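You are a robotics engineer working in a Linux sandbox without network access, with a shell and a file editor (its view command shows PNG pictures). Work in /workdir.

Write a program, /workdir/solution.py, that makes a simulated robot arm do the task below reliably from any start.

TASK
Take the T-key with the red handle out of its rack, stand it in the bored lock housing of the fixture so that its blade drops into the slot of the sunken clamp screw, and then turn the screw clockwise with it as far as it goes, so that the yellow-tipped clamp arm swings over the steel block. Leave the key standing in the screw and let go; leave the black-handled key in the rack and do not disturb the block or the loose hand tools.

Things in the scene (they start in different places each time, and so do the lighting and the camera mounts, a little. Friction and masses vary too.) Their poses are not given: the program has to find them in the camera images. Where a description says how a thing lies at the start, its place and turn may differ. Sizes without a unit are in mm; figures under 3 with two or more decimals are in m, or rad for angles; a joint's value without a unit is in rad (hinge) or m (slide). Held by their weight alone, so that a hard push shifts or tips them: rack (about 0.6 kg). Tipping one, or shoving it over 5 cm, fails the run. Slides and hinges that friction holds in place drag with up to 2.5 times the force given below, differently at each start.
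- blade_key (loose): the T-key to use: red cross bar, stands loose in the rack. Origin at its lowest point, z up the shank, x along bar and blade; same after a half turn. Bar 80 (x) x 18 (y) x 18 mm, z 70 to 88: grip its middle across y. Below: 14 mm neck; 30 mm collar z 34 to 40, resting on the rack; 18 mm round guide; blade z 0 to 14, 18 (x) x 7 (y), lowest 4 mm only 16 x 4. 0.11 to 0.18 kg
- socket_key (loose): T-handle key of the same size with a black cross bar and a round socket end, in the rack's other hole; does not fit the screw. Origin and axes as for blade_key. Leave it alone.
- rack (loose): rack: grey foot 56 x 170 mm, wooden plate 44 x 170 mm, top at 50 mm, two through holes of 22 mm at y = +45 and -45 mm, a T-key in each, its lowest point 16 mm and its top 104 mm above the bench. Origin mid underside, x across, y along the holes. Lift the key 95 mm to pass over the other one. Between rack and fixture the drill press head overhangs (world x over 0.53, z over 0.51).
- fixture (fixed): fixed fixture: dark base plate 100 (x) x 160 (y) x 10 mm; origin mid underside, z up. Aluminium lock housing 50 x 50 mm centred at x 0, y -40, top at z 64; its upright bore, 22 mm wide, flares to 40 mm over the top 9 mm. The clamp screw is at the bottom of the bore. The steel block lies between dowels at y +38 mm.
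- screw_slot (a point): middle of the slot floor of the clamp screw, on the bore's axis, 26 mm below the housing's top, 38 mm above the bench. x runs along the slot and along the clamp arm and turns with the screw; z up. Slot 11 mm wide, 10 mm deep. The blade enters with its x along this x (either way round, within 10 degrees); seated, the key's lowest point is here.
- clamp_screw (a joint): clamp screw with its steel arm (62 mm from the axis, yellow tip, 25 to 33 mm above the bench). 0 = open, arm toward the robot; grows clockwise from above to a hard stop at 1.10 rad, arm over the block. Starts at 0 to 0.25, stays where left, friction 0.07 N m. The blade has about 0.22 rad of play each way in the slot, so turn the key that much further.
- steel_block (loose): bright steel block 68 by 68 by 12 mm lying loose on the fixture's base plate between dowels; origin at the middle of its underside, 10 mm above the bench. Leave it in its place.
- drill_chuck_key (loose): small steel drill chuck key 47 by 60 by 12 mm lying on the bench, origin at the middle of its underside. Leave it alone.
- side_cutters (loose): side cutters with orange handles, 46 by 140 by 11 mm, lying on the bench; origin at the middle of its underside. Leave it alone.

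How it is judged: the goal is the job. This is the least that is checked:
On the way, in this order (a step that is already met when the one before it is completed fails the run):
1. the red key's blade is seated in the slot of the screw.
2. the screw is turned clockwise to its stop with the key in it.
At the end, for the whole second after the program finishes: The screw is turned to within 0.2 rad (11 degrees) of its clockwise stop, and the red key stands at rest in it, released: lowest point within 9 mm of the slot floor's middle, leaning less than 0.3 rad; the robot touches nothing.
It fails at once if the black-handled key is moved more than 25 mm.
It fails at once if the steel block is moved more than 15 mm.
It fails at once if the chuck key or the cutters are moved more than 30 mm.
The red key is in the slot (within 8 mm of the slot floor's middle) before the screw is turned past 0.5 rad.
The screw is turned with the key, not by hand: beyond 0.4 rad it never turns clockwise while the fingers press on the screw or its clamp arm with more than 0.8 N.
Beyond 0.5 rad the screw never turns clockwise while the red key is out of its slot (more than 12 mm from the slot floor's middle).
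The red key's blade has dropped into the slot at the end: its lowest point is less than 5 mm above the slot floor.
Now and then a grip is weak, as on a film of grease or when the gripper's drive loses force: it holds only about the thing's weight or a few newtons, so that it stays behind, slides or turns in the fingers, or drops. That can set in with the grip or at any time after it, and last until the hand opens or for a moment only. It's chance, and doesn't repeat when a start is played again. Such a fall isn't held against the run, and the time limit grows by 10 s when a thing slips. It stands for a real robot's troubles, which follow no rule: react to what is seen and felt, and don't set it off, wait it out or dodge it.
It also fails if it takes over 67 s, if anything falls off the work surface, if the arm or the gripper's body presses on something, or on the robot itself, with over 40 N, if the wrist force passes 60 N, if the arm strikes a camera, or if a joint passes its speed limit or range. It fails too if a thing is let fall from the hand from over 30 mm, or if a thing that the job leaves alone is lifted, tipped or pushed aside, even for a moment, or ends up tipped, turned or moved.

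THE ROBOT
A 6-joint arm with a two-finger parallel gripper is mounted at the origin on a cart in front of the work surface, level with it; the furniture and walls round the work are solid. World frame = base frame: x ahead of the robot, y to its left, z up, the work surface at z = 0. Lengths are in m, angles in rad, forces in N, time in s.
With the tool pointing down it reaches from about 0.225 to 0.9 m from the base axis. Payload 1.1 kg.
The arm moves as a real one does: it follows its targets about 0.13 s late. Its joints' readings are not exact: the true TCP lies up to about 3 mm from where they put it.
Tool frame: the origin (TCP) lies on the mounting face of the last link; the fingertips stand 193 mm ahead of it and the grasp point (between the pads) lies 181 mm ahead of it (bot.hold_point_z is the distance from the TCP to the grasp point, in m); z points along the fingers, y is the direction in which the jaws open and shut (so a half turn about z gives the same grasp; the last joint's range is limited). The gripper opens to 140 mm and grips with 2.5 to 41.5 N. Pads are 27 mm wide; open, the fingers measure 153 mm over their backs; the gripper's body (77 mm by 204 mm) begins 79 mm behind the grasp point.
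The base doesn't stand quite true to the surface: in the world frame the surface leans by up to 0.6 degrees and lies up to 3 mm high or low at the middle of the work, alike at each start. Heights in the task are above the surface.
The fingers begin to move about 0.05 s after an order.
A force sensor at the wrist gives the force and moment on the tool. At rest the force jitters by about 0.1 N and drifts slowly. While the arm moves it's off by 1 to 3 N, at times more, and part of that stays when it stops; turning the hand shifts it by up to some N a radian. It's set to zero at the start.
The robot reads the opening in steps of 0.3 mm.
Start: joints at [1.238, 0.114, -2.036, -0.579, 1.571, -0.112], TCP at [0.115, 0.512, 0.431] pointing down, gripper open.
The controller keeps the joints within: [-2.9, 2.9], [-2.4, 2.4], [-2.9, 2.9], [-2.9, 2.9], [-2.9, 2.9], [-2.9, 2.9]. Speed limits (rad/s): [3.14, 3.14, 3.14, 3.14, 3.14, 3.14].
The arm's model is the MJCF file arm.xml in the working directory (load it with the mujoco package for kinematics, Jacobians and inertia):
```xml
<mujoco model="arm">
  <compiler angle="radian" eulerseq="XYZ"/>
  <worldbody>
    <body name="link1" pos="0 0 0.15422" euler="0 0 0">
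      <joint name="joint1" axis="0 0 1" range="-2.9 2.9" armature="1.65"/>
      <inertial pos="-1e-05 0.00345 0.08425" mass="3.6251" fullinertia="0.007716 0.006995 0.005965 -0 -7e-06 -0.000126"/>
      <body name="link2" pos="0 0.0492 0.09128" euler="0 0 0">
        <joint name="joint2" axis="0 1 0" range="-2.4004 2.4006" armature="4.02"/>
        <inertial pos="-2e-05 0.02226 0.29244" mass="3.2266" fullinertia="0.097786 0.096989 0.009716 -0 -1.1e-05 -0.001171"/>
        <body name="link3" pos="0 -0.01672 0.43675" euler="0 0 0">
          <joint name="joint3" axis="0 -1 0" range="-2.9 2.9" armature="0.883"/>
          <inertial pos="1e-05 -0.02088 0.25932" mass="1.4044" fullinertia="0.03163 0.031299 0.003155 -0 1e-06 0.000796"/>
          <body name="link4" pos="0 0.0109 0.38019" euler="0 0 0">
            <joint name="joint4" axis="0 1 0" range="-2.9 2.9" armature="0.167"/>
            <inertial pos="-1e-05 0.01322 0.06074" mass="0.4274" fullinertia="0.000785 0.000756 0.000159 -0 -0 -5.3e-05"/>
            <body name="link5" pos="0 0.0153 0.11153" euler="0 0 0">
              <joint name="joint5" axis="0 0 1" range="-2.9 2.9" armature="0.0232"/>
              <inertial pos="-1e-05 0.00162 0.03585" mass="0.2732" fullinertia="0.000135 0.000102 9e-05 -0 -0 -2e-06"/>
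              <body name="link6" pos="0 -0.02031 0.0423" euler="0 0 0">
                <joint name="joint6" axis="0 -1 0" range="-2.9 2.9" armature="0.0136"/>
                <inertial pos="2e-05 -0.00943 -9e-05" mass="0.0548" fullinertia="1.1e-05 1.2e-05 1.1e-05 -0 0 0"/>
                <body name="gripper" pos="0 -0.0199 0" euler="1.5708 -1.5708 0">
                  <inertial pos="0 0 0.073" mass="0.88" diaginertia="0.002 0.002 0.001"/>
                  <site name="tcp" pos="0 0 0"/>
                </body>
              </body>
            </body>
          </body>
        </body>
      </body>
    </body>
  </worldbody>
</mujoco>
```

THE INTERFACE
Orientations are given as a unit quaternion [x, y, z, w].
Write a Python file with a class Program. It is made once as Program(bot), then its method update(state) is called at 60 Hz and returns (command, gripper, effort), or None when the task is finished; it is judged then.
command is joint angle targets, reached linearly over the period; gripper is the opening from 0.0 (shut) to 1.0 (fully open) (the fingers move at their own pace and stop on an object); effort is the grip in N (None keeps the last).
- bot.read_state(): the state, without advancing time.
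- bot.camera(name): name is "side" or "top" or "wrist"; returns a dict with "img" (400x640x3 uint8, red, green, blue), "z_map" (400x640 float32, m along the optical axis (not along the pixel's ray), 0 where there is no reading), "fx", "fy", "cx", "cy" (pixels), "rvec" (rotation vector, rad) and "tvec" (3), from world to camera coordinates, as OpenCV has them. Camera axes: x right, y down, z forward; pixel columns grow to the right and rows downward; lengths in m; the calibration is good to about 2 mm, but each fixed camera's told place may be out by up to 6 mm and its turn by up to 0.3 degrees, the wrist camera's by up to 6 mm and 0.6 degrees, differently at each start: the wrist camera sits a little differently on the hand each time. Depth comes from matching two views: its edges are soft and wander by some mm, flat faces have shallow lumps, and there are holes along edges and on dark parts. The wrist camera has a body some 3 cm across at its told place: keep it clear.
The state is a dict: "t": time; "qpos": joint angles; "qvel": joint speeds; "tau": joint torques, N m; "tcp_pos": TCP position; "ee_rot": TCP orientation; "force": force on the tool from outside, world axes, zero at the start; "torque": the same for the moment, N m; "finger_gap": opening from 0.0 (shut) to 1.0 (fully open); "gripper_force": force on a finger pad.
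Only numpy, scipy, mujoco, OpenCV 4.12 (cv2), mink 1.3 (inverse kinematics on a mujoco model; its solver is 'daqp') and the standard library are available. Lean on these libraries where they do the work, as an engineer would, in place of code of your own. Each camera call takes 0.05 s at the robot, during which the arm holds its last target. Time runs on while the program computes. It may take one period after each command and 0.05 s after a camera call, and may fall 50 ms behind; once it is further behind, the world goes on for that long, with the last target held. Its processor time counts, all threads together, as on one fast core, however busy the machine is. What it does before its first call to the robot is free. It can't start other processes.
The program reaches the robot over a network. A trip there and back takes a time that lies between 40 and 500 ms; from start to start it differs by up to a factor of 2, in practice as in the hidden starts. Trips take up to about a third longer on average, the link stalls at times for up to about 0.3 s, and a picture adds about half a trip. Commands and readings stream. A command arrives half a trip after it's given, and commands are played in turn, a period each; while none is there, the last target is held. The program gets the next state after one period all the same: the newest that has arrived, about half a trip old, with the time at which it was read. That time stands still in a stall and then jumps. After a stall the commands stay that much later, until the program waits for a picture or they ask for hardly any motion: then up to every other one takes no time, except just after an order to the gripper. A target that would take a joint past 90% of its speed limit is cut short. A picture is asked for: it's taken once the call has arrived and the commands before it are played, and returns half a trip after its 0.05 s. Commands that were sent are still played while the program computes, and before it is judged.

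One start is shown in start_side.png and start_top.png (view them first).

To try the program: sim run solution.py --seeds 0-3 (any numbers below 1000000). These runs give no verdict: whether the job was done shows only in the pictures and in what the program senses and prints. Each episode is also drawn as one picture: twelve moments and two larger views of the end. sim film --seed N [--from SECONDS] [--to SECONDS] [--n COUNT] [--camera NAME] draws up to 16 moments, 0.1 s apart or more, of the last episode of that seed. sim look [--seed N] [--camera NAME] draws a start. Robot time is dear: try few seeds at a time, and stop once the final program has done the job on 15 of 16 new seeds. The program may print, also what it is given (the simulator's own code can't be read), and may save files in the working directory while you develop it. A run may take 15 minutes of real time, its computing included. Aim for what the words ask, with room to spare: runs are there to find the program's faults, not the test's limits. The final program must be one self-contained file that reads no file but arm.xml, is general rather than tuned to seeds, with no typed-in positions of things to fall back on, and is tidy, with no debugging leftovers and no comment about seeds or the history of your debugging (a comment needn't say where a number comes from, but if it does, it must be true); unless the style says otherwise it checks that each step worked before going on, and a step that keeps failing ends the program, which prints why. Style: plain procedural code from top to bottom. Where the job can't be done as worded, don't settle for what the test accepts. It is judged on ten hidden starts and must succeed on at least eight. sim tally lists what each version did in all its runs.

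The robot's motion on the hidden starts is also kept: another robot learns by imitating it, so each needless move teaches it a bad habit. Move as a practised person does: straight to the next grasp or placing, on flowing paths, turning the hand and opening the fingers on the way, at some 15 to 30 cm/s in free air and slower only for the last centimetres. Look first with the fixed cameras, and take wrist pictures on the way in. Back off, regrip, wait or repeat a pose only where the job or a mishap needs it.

View /workdir/start_side.png

View /workdir/start_top.png

```bash
cd /workdir; ls -la; cat arm.xml | head -5; sim --help; sim run --help; sim look --help; sim film --help; nproc; python -V
```

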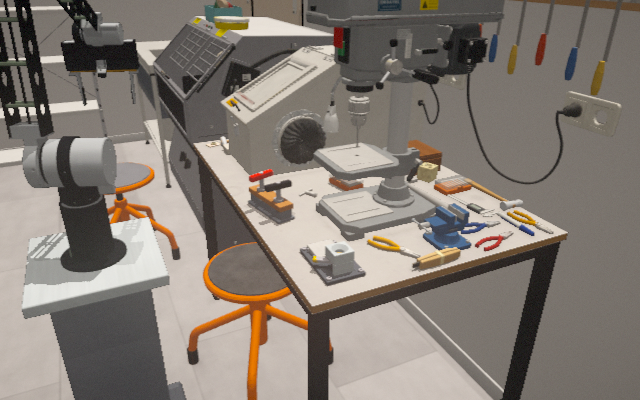

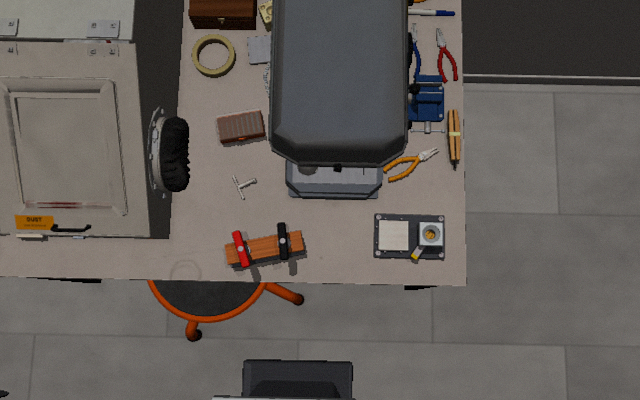

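```text
total 820
drwxr-xr-x  3 agent agent   4096 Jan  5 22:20 .
drwxr-xr-x 23 root  root    4096 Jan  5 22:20 ..
-rw-r--r--  1 agent agent   2066 Jan  1  1970 arm.xml
drwxr-xr-x  2 agent agent   4096 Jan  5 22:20 pics
-rw-r--r--  1 agent agent 412958 Jan  1  1970 start_side.png
-rw-r--r--  1 agent agent 407547 Jan  1  1970 start_top.png
<mujoco model="arm">
  <compiler angle="radian" eulerseq="XYZ"/>
  <worldbody>
    <body name="link1" pos="0 0 0.15422" euler="0 0 0">
      <joint name="joint1" axis="0 0 1" range="-2.9 2.9" armature="1.65"/>
usage: sim [-h] {run,look,film,tally} ...

positional arguments:
  {run,look,film,tally}

options:
  -h, --help            show this help message and exit
usage: sim run [-h] [--seeds SEEDS] [--film] program

positional arguments:
  program

options:
  -h, --help     show this help message and exit
  --seeds SEEDS
  --film
usage: sim look [-h] [--seed SEED] [--camera CAMERA]

options:
  -h, --help       show this help message and exit
  --seed SEED
  --camera CAMERA
usage: sim film [-h] [--seed SEED] [--from START] [--to STOP] [--n N]
                [--camera CAMERA]

options:
  -h, --help       show this help message and exit
  --seed SEED
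  --from START
  --to STOP
  --n N
  --camera CAMERA
4
Python 3.13.15
```

```bash
cd /workdir; mkdir -p dev data; cat > dev/probe.py <<'E'
import numpy as np, pickle, time, os
class Program:
    def __init__(s,bot):
        s.bot=bot
    def update(s,st):
        d={'st':st}
        for c in ['top','side','wrist']:
            d[c]=s.bot.camera(c); print(c,s.bot.read_state()['t'])
        print(st, s.bot.hold_point_z, [a for a in dir(s.bot) if a[0]!='_'])
        n='/workdir/data/p_%d.pkl'%(abs(d['top']['tvec'][0])*1e7%1e6)
        pickle.dump(d,open(n,'wb'));print(n)
        return None
E
time sim run dev/probe.py --seeds 0-7; ls data pics
```

```text
seed 0: ran (1.79 s)
  peaks (forces smoothed over 0.04 s; joint_speed as a share of its limit): {'wrist_N': 0.03, 'joint_speed': 0.0}
  printed:
    top 0.125
    side 0.2667
    wrist 0.45
    {'t': 0.0, 'qpos': array([ 1.23799372,  0.11381226, -2.03572173, -0.57775198,  1.57079927,
           -0.11201591]), 'qvel': array([ 6.20735895e-04, -4.62145222e-04, -8.20782753e-04, -5.29450039e-04,
           -9.41969840e-04,  6.67641337e-06]), 'tau': array([ 3.96612051e-03, -1.46159647e+01,  1.12151603e+01, -2.15970524e+00,
           -2.40105525e-04,  1.98400969e-03]), 'tcp_pos': array([0.11496501, 0.51221476, 0.43111117]), 'ee_rot': array([ 7.80703848e-01,  6.24901000e-01, -4.17565163e-04,  2.61794639e-04]), 'force': array([0., 0., 0.]), 'torque': array([-6.66503297e-05, -9.37791432e-04,  5.67279790e-04]), 'gripper_force': 0.0, 'finger_gap': 0.9997923231165855} 0.1813 ['Unreachable', 'camera', 'hold_point_z', 'read_state']
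    /workdir/data/p_725813.pkl
seed 1: ran (1.72 s)
  peaks (forces smoothed over 0.04 s; joint_speed as a share of its limit): {'wrist_N': 0.03, 'joint_speed': 0.0}
  printed:
    top 0.1083
    side 0.2583
    wrist 0.4
    {'t': 0.0, 'qpos': array([ 1.23800115,  0.11381907, -2.03573209, -0.57775937,  1.57080137,
           -0.11199626]), 'qvel': array([-1.82988847e-04,  1.04424668e-04, -6.49362122e-04, -9.41030100e-05,
            1.29454524e-03,  1.02079246e-03]), 'tau': array([ 5.01470904e-03, -1.46223055e+01,  1.12175536e+01, -2.15898714e+00,
            5.10326823e-03,  4.55276480e-03]), 'tcp_pos': array([0.11496079, 0.51221468, 0.43110386]), 'ee_rot': array([ 7.80707665e-01,  6.24896227e-01, -4.22254590e-04,  2.63521343e-04]), 'force': array([0., 0., 0.]), 'torque': array([0.01086954, 0.00724594, 0.00409576]), 'gripper_force': 0.0, 'finger_gap': 0.9997923231165855} 0.1813 ['Unreachable', 'camera', 'hold_point_z', 'read_state']
    /workdir/data/p_775787.pkl
seed 2: ran (1.67 s)
  peaks (forces smoothed over 0.04 s; joint_speed as a share of its limit): {'wrist_N': 0.03, 'joint_speed': 0.0}
  printed:
    top 0.1
    side 0.225
    wrist 0.35
    {'t': 0.0, 'qpos': array([ 1.23801115,  0.11381933, -2.03572731, -0.57775267,  1.57079328,
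           -0.1119903 ]), 'qvel': array([-0.00032793, -0.00062123,  0.00108222,  0.00037361,  0.00073138,
           -0.00084793]), 'tau': array([ 3.98349147e-03, -1.46265679e+01,  1.12149713e+01, -2.15980164e+00,
            1.98657142e-04, -3.43333145e-03]), 'tcp_pos': array([0.11495629, 0.51221664, 0.43110496]), 'ee_rot': array([ 7.80706401e-01,  6.24897805e-01, -4.21016469e-04,  2.67523727e-04]), 'force': array([0., 0., 0.]), 'torque': array([-0.00016686,  0.00157911,  0.00119079]), 'gripper_force': 0.0, 'finger_gap': 0.9997923231165855} 0.1813 ['Unreachable', 'camera', 'hold_point_z', 'read_state']
    /workdir/data/p_660982.pkl
seed 3: ran (1.74 s)
  peaks (forces smoothed over 0.04 s; joint_speed as a share of its limit): {'wrist_N': 0.03, 'joint_speed': 0.0}
  printed:
    top 0.1083
    side 0.2667
    wrist 0.4083
    {'t': 0.0, 'qpos': array([ 1.23800394,  0.11381799, -2.03573473, -0.57775351,  1.57081137,
           -0.11200018]), 'qvel': array([-0.00051933,  0.00048025,  0.00047032,  0.00060497, -0.00020247,
           -0.000575  ]), 'tau': array([-6.36335275e-05, -1.46337290e+01,  1.12138820e+01, -2.15437672e+00,
            2.48046223e-03, -6.43614310e-04]), 'tcp_pos': array([0.11495862, 0.5122141 , 0.43110228]), 'ee_rot': array([ 7.80705569e-01,  6.24898843e-01, -4.28059539e-04,  2.61272699e-04]), 'force': array([0., 0., 0.]), 'torque': array([-0.00855698,  0.00134026,  0.0065232 ]), 'gripper_force': 0.0, 'finger_gap': 0.9997923231165855} 0.1813 ['Unreachable', 'camera', 'hold_point_z', 'read_state']
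    /workdir/data/p_763388.pkl
seed 4: ran (1.67 s)
  peaks (forces smoothed over 0.04 s; joint_speed as a share of its limit): {'wrist_N': 0.03, 'joint_speed': 0.0}
  printed:
    top 0.1
    side 0.2167
    wrist 0.3417
    {'t': 0.0, 'qpos': array([ 1.2380029 ,  0.11381938, -2.03572941, -0.57774756,  1.57080292,
           -0.11200068]), 'qvel': array([-8.74838608e-05,  1.74763363e-04,  1.25398759e-05, -5.64523571e-04,
           -5.09300085e-04,  2.83144275e-04]), 'tau': array([ 3.14020363e-03, -1.46303197e+01,  1.12138603e+01, -2.15788407e+00,
           -4.12576177e-03, -2.59625689e-03]), 'tcp_pos': array([0.11495992, 0.51221514, 0.43110315]), 'ee_rot': array([ 7.80705735e-01,  6.24898634e-01, -4.26663227e-04,  2.65386711e-04]), 'force': array([0., 0., 0.]), 'torque': array([ 0.00151794, -0.00283906,  0.01328539]), 'gripper_force': 0.0, 'finger_gap': 0.9997923231165855} 0.1813 ['Unreachable', 'camera', 'hold_point_z', 'read_state']
    /workdir/data/p_739369.pkl
seed 5: ran (1.77 s)
  peaks (forces smoothed over 0.04 s; joint_speed as a share of its limit): {'wrist_N': 0.03, 'joint_speed': 0.0}
  printed:
    top 0.125
    side 0.275
    wrist 0.4333
    {'t': 0.0, 'qpos': array([ 1.2380045 ,  0.11381151, -2.03573134, -0.57776484,  1.57080433,
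           -0.11201002]), 'qvel': array([ 3.55360065e-04,  1.12615751e-03, -2.23502671e-04, -1.08308124e-03,
            3.85343284e-04, -1.15976338e-05]), 'tau': array([ 3.61850100e-03, -1.46391821e+01,  1.12090170e+01, -2.15565537e+00,
           -5.42357632e-03,  2.30103081e-03]), 'tcp_pos': array([0.11495863, 0.51221416, 0.431109  ]), 'ee_rot': array([ 7.80702322e-01,  6.24902907e-01, -4.17217431e-04,  2.58588411e-04]), 'force': array([0., 0., 0.]), 'torque': array([-0.01278574, -0.00449689, -0.0010908 ]), 'gripper_force': 0.0, 'finger_gap': 0.9997923231165855} 0.1813 ['Unreachable', 'camera', 'hold_point_z', 'read_state']
    /workdir/data/p_752813.pkl
seed 6: ran (1.75 s)
  peaks (forces smoothed over 0.04 s; joint_speed as a share of its limit): {'wrist_N': 0.03, 'joint_speed': 0.0}
  printed:
    top 0.1167
    side 0.2667
    wrist 0.4167
    {'t': 0.0, 'qpos': array([ 1.23799305,  0.11381029, -2.03573161, -0.5777567 ,  1.57079082,
           -0.11199159]), 'qvel': array([-0.00058877,  0.0009016 ,  0.00042875, -0.00065629, -0.00034521,
            0.00036985]), 'tau': array([ 1.63658364e-03, -1.46308300e+01,  1.12146514e+01, -2.15335263e+00,
            4.82637750e-03,  2.21204701e-03]), 'tcp_pos': array([0.11496481, 0.51221208, 0.43110826]), 'ee_rot': array([ 7.80711656e-01,  6.24891243e-01, -4.16650729e-04,  2.66222441e-04]), 'force': array([0., 0., 0.]), 'torque': array([ 0.00158142, -0.00855642,  0.00589997]), 'gripper_force': 0.0, 'finger_gap': 0.9997923231165855} 0.1813 ['Unreachable', 'camera', 'hold_point_z', 'read_state']
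    /workdir/data/p_62807.pkl
seed 7: ran (1.67 s)
  peaks (forces smoothed over 0.04 s; joint_speed as a share of its limit): {'wrist_N': 0.03, 'joint_speed': 0.0}
  printed:
    top 0.1
    side 0.225
    wrist 0.35
    {'t': 0.0, 'qpos': array([ 1.23799577,  0.11381964, -2.03573319, -0.5777677 ,  1.57080298,
           -0.11200761]), 'qvel': array([-4.23924067e-04, -5.65534127e-05,  4.04536540e-04,  5.89391507e-05,
            9.90864962e-04, -6.65150199e-04]), 'tau': array([ 3.01464541e-03, -1.46253782e+01,  1.12107321e+01, -2.14874116e+00,
           -3.50647042e-03, -6.67481003e-03]), 'tcp_pos': array([0.11496354, 0.51221424, 0.43110433]), 'ee_rot': array([ 7.80705799e-01,  6.24898560e-01, -4.19872094e-04,  2.61061049e-04]), 'force': array([0., 0., 0.]), 'torque': array([ 0.0100831 , -0.00351454, -0.00930976]), 'gripper_force': 0.0, 'finger_gap': 0.9997923231165855} 0.1813 ['Unreachable', 'camera', 'hold_point_z', 'read_state']
    /workdir/data/p_982525.pkl
8 run
data:
p_62807.pkl
p_660982.pkl
p_725813.pkl
p_739369.pkl
p_752813.pkl
p_763388.pkl
p_775787.pkl
p_982525.pkl

pics:

real	0m12.828s
user	0m0.020s
sys	0m0.008s
```

```bash
cd /workdir; i=0; for n in 725813 775787 660982 763388 739369 752813 62807 982525; do mv data/p_$n.pkl data/s$i.pkl; i=$((i+1)); done
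cat > dev/v.py <<'E'
import pickle,numpy as np,cv2
from scipy.spatial.transform import Rotation as Ro
np.set_printoptions(precision=4,suppress=True)
T=[];S=[]
for i in range(8):
    d=pickle.load(open(f'data/s{i}.pkl','rb'))
    for c in ['top','side','wrist']:
        k=d[c];R=cv2.Rodrigues(np.array(k['rvec']))[0];p=-R.T@k['tvec']
        if i<3:print(c,k['fx'],k['fy'],k['cx'],k['cy'],p,R[2])
    Rt=Ro.from_quat(d['st']['ee_rot']).as_matrix()
    if i<3:print(Rt.T@(p-d['st']['tcp_pos']),'\n',Rt.T@R.T)
    T.append(cv2.resize(d['top']['img'][170:310,180:500],None,fx=3,fy=3,interpolation=cv2.INTER_CUBIC))
    S.append(cv2.resize(d['side']['img'][150:300,210:410],None,fx=2.4,fy=2.4,interpolation=cv2.INTER_CUBIC))
cv2.imwrite('dev/t.png',np.vstack([np.hstack(T[i:i+2]) for i in range(0,8,2)])[...,::-1])
cv2.imwrite('dev/s.png',np.vstack([np.hstack(S[i:i+4]) for i in range(0,8,4)])[...,::-1])
cv2.imwrite('dev/w.png',d['wrist']['img'][...,::-1])
E
python dev/v.py
```

View /workdir/dev/t.png

View /workdir/dev/s.png

View /workdir/dev/w.png

```text
top 603.0108586455772 603.0108586455772 323.7830667749082 200.74073035309831 [ 0.3568 -0.0601  1.3509] [ 0.1738 -0.008  -0.9847]
side 491.6764340059818 491.6764340059818 321.1449250110745 202.63734008531168 [ 0.0253 -1.1382  0.6409] [ 0.4139  0.7941 -0.4452]
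wrist 426.173362767142 426.173362767142 327.5778190895515 193.4578516954754 [0.1113 0.5914 0.4106] [-0.0569 -0.2548 -0.9653]
[ 0.0765 -0.0209  0.0205] 
 [[ 0.0011 -0.9656 -0.2602]
 [ 1.      0.001   0.0004]
 [-0.0001 -0.2602  0.9656]]
top 603.0108586455772 603.0108586455772 323.7830667749082 200.74073035309831 [ 0.3566 -0.0708  1.3464] [ 0.1496 -0.0129 -0.9887]
side 491.6764340059818 491.6764340059818 321.1449250110745 202.63734008531168 [ 0.0428 -1.1331  0.664 ] [ 0.4011  0.783  -0.4755]
wrist 426.173362767142 426.173362767142 327.5778190895515 193.4578516954754 [0.1113 0.5914 0.4106] [-0.0569 -0.2548 -0.9653]
[ 0.0765 -0.0209  0.0205] 
 [[ 0.0011 -0.9656 -0.2602]
 [ 1.      0.001   0.0004]
 [-0.0001 -0.2602  0.9656]]
top 603.0108586455772 603.0108586455772 323.7830667749082 200.74073035309831 [ 0.3429 -0.0781  1.3754] [ 0.1694 -0.0035 -0.9855]
side 491.6764340059818 491.6764340059818 321.1449250110745 202.63734008531168 [ 0.0479 -1.1381  0.6591] [ 0.4037  0.8018 -0.4406]
wrist 426.173362767142 426.173362767142 327.5778190895515 193.4578516954754 [0.1113 0.5914 0.4106] [-0.0569 -0.2548 -0.9653]
[ 0.0765 -0.0209  0.0205] 
 [[ 0.0011 -0.9656 -0.2602]
 [ 1.      0.001   0.0004]
 [-0.0001 -0.2602  0.9656]]
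```

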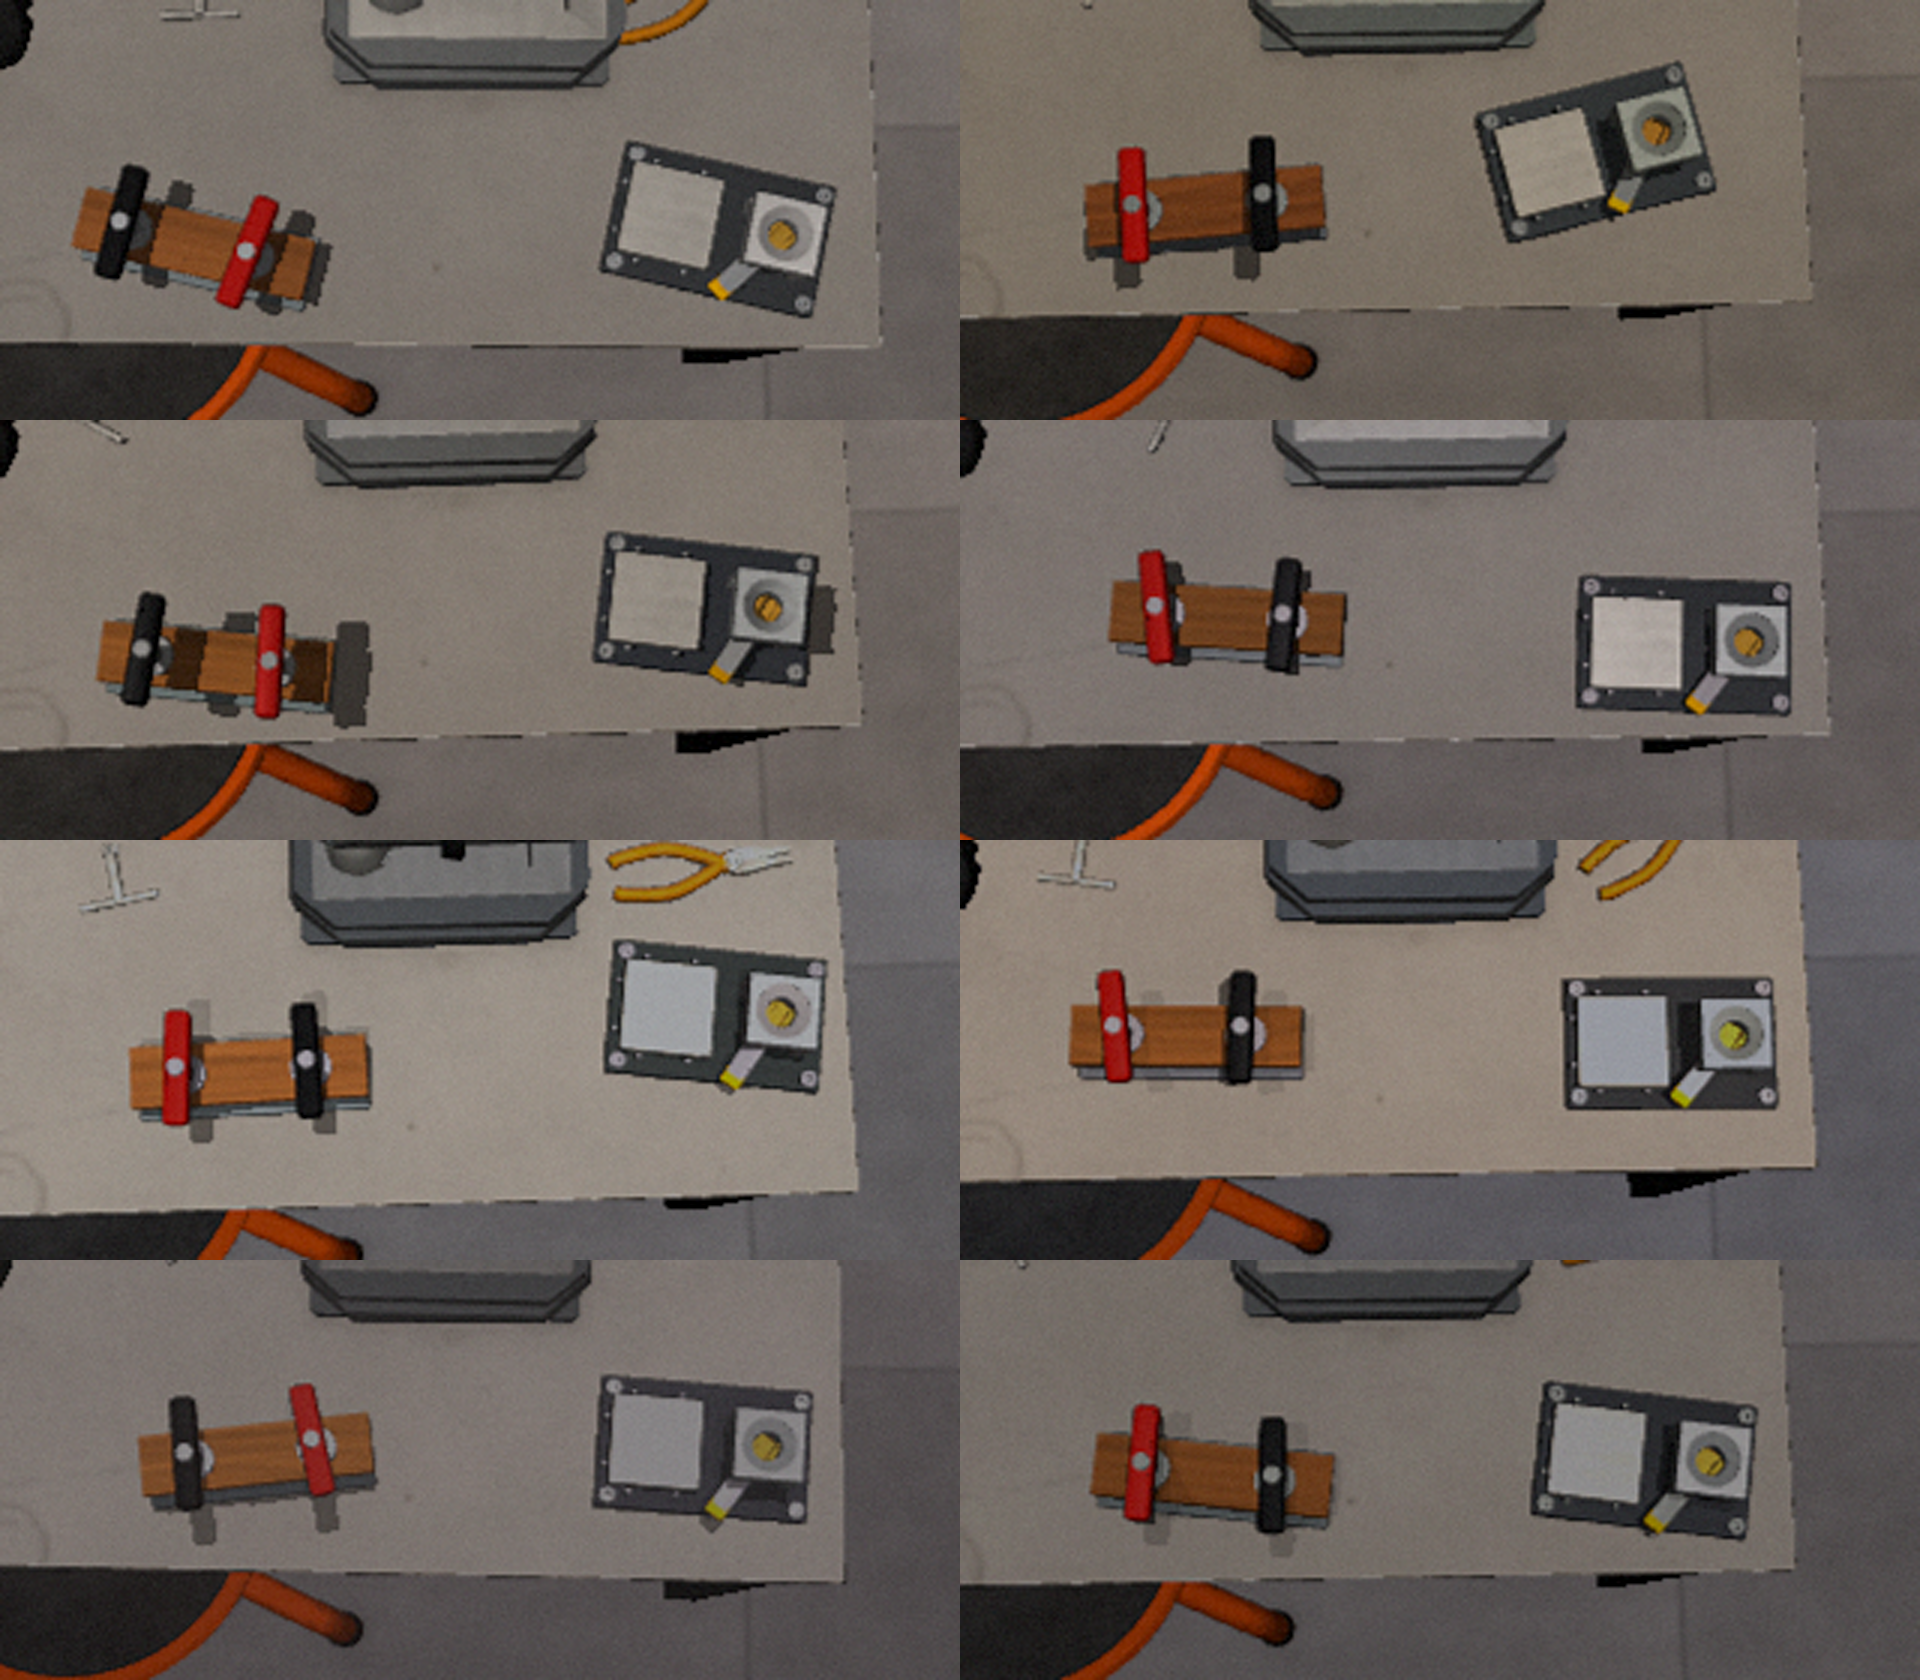

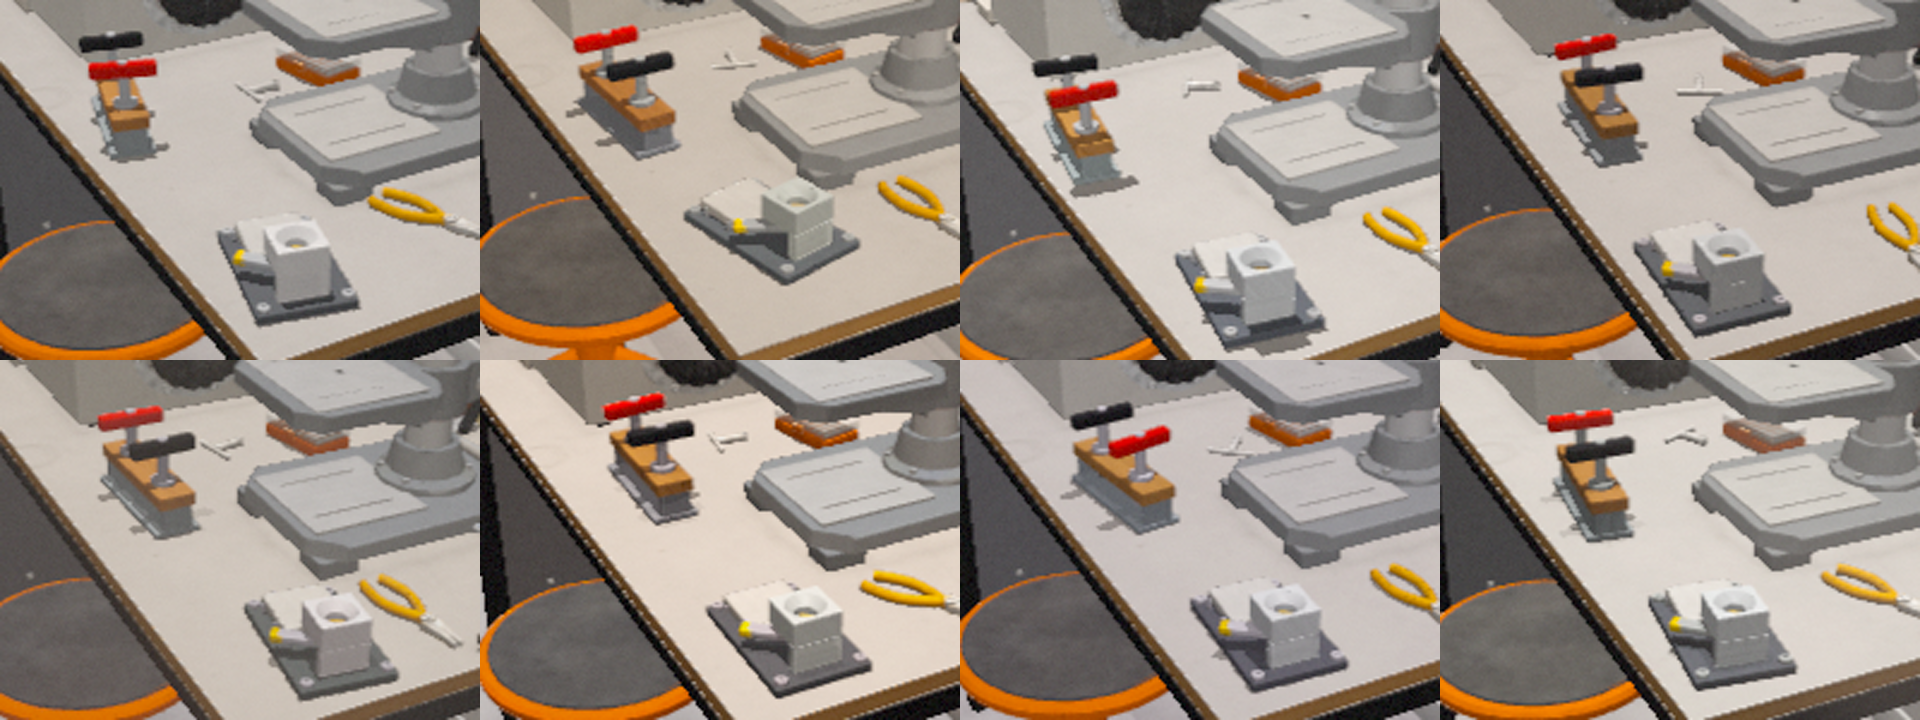

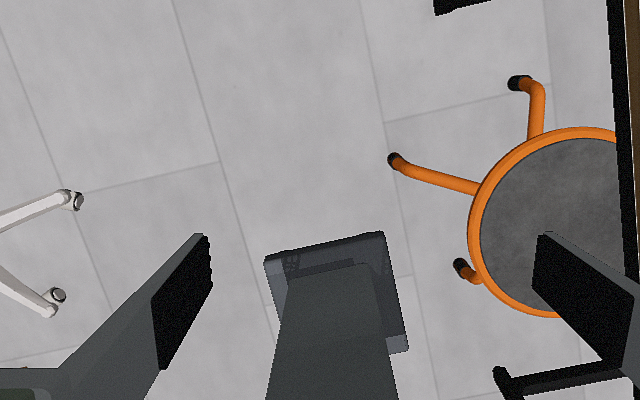

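```bash
cd /workdir; cat > dev/v2.py <<'E'
import pickle,numpy as np,cv2
from scipy.spatial.transform import Rotation as Ro
np.set_printoptions(precision=4,suppress=True,linewidth=200)
def cloud(k):
    R=cv2.Rodrigues(np.array(k['rvec']))[0];v,u=np.mgrid[:400,:640];z=k['z_map']
    P=np.stack([(u-k['cx'])/k['fx']*z,(v-k['cy'])/k['fy']*z,z],-1)
    P=(P-k['tvec'])@R;P[z==0]=np.nan;return P
def col(h,a,b):
    c=cv2.applyColorMap((np.clip((np.nan_to_num(h)-a)/(b-a),0,1)*255).astype('u1'),cv2.COLORMAP_TURBO);c[np.isnan(h)]=0;return c
T=[]
for i in range(8):
    d=pickle.load(open(f'data/s{i}.pkl','rb'))
    P=cloud(d['top'])
    T.append(cv2.resize(col(P[...,2],-.02,.12)[170:310,180:500],None,fx=2,fy=2,interpolation=0))
    hsv=cv2.cvtColor(d['top']['img'],cv2.COLOR_RGB2HSV)
    m=((hsv[...,0]<5)|(hsv[...,0]>172))&(hsv[...,1]>150)&(P[...,2]>.08)&(P[...,2]<.12)
    y=(hsv[...,0]>15)&(hsv[...,0]<35)&(hsv[...,1]>150)&(P[...,2]>.03)&(P[...,2]<.07)&(P[...,0]<.6)&(P[...,1]<-.1)
    print(np.nanmean(P[m],0),m.sum(),np.median(P[y],0))
P=cloud(d['wrist']);Rt=Ro.from_quat(d['st']['ee_rot']).as_matrix();Q=(P-d['st']['tcp_pos'])@Rt
W=np.hstack([col(Q[...,2],.1,.22),pickle.load(open('data/s0.pkl','rb'))['wrist']['img'][...,::-1]])
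# obstacle map
H=np.full((320,640),np.nan)
for c in ['top','side']:
    p=cloud(d[c]).reshape(-1,3);p=p[np.isfinite(p[:,0])];p=p[np.argsort(p[:,2])]
    r=((1.0-p[:,0])/.0025).astype(int);cc=((.8-p[:,1])/.0025).astype(int);ok=(r>=0)&(r<320)&(cc>=0)&(cc<640)
    H[r[ok],cc[ok]]=np.fmax(H[r[ok],cc[ok]],p[ok,2])
M=cv2.resize(col(H,-.05,.7),None,fx=2,fy=2,interpolation=0)
for x in np.arange(.2,1,.1):cv2.putText(M,'%.1f'%x,(0,int((1-x)*800)),0,.5,(255,255,255));M[int(round((1-x)*800))-1,::4]=255
for y in np.arange(-.7,.8,.1):cv2.putText(M,'%.1f'%y,(int((.8-y)*800),630),0,.5,(255,255,255));M[::4,int(round((.8-y)*800))]=255
cv2.imwrite('dev/t.png',np.vstack([np.hstack(T[:2]),W,M]))
E
python dev/v2.py
```

View /workdir/dev/t.png

```text
[0.4683 0.0595 0.1019] 267 [ 0.4792 -0.3192  0.0462]
[0.4757 0.0969 0.0995] 280 [ 0.521  -0.2777  0.0427]
[0.4628 0.0392 0.1005] 255 [ 0.4919 -0.3271  0.0442]
[0.5006 0.0876 0.1   ] 248 [ 0.4667 -0.3396  0.0465]
[0.5013 0.0922 0.0952] 228 [ 0.5239 -0.3433  0.0403]
[0.5112 0.117  0.0917] 235 [ 0.4969 -0.3399  0.0366]
[ 0.4895 -0.009   0.1011] 230 [ 0.498  -0.3392  0.0437]
[0.4885 0.0777 0.0983] 249 [ 0.4823 -0.3337  0.0411]
```

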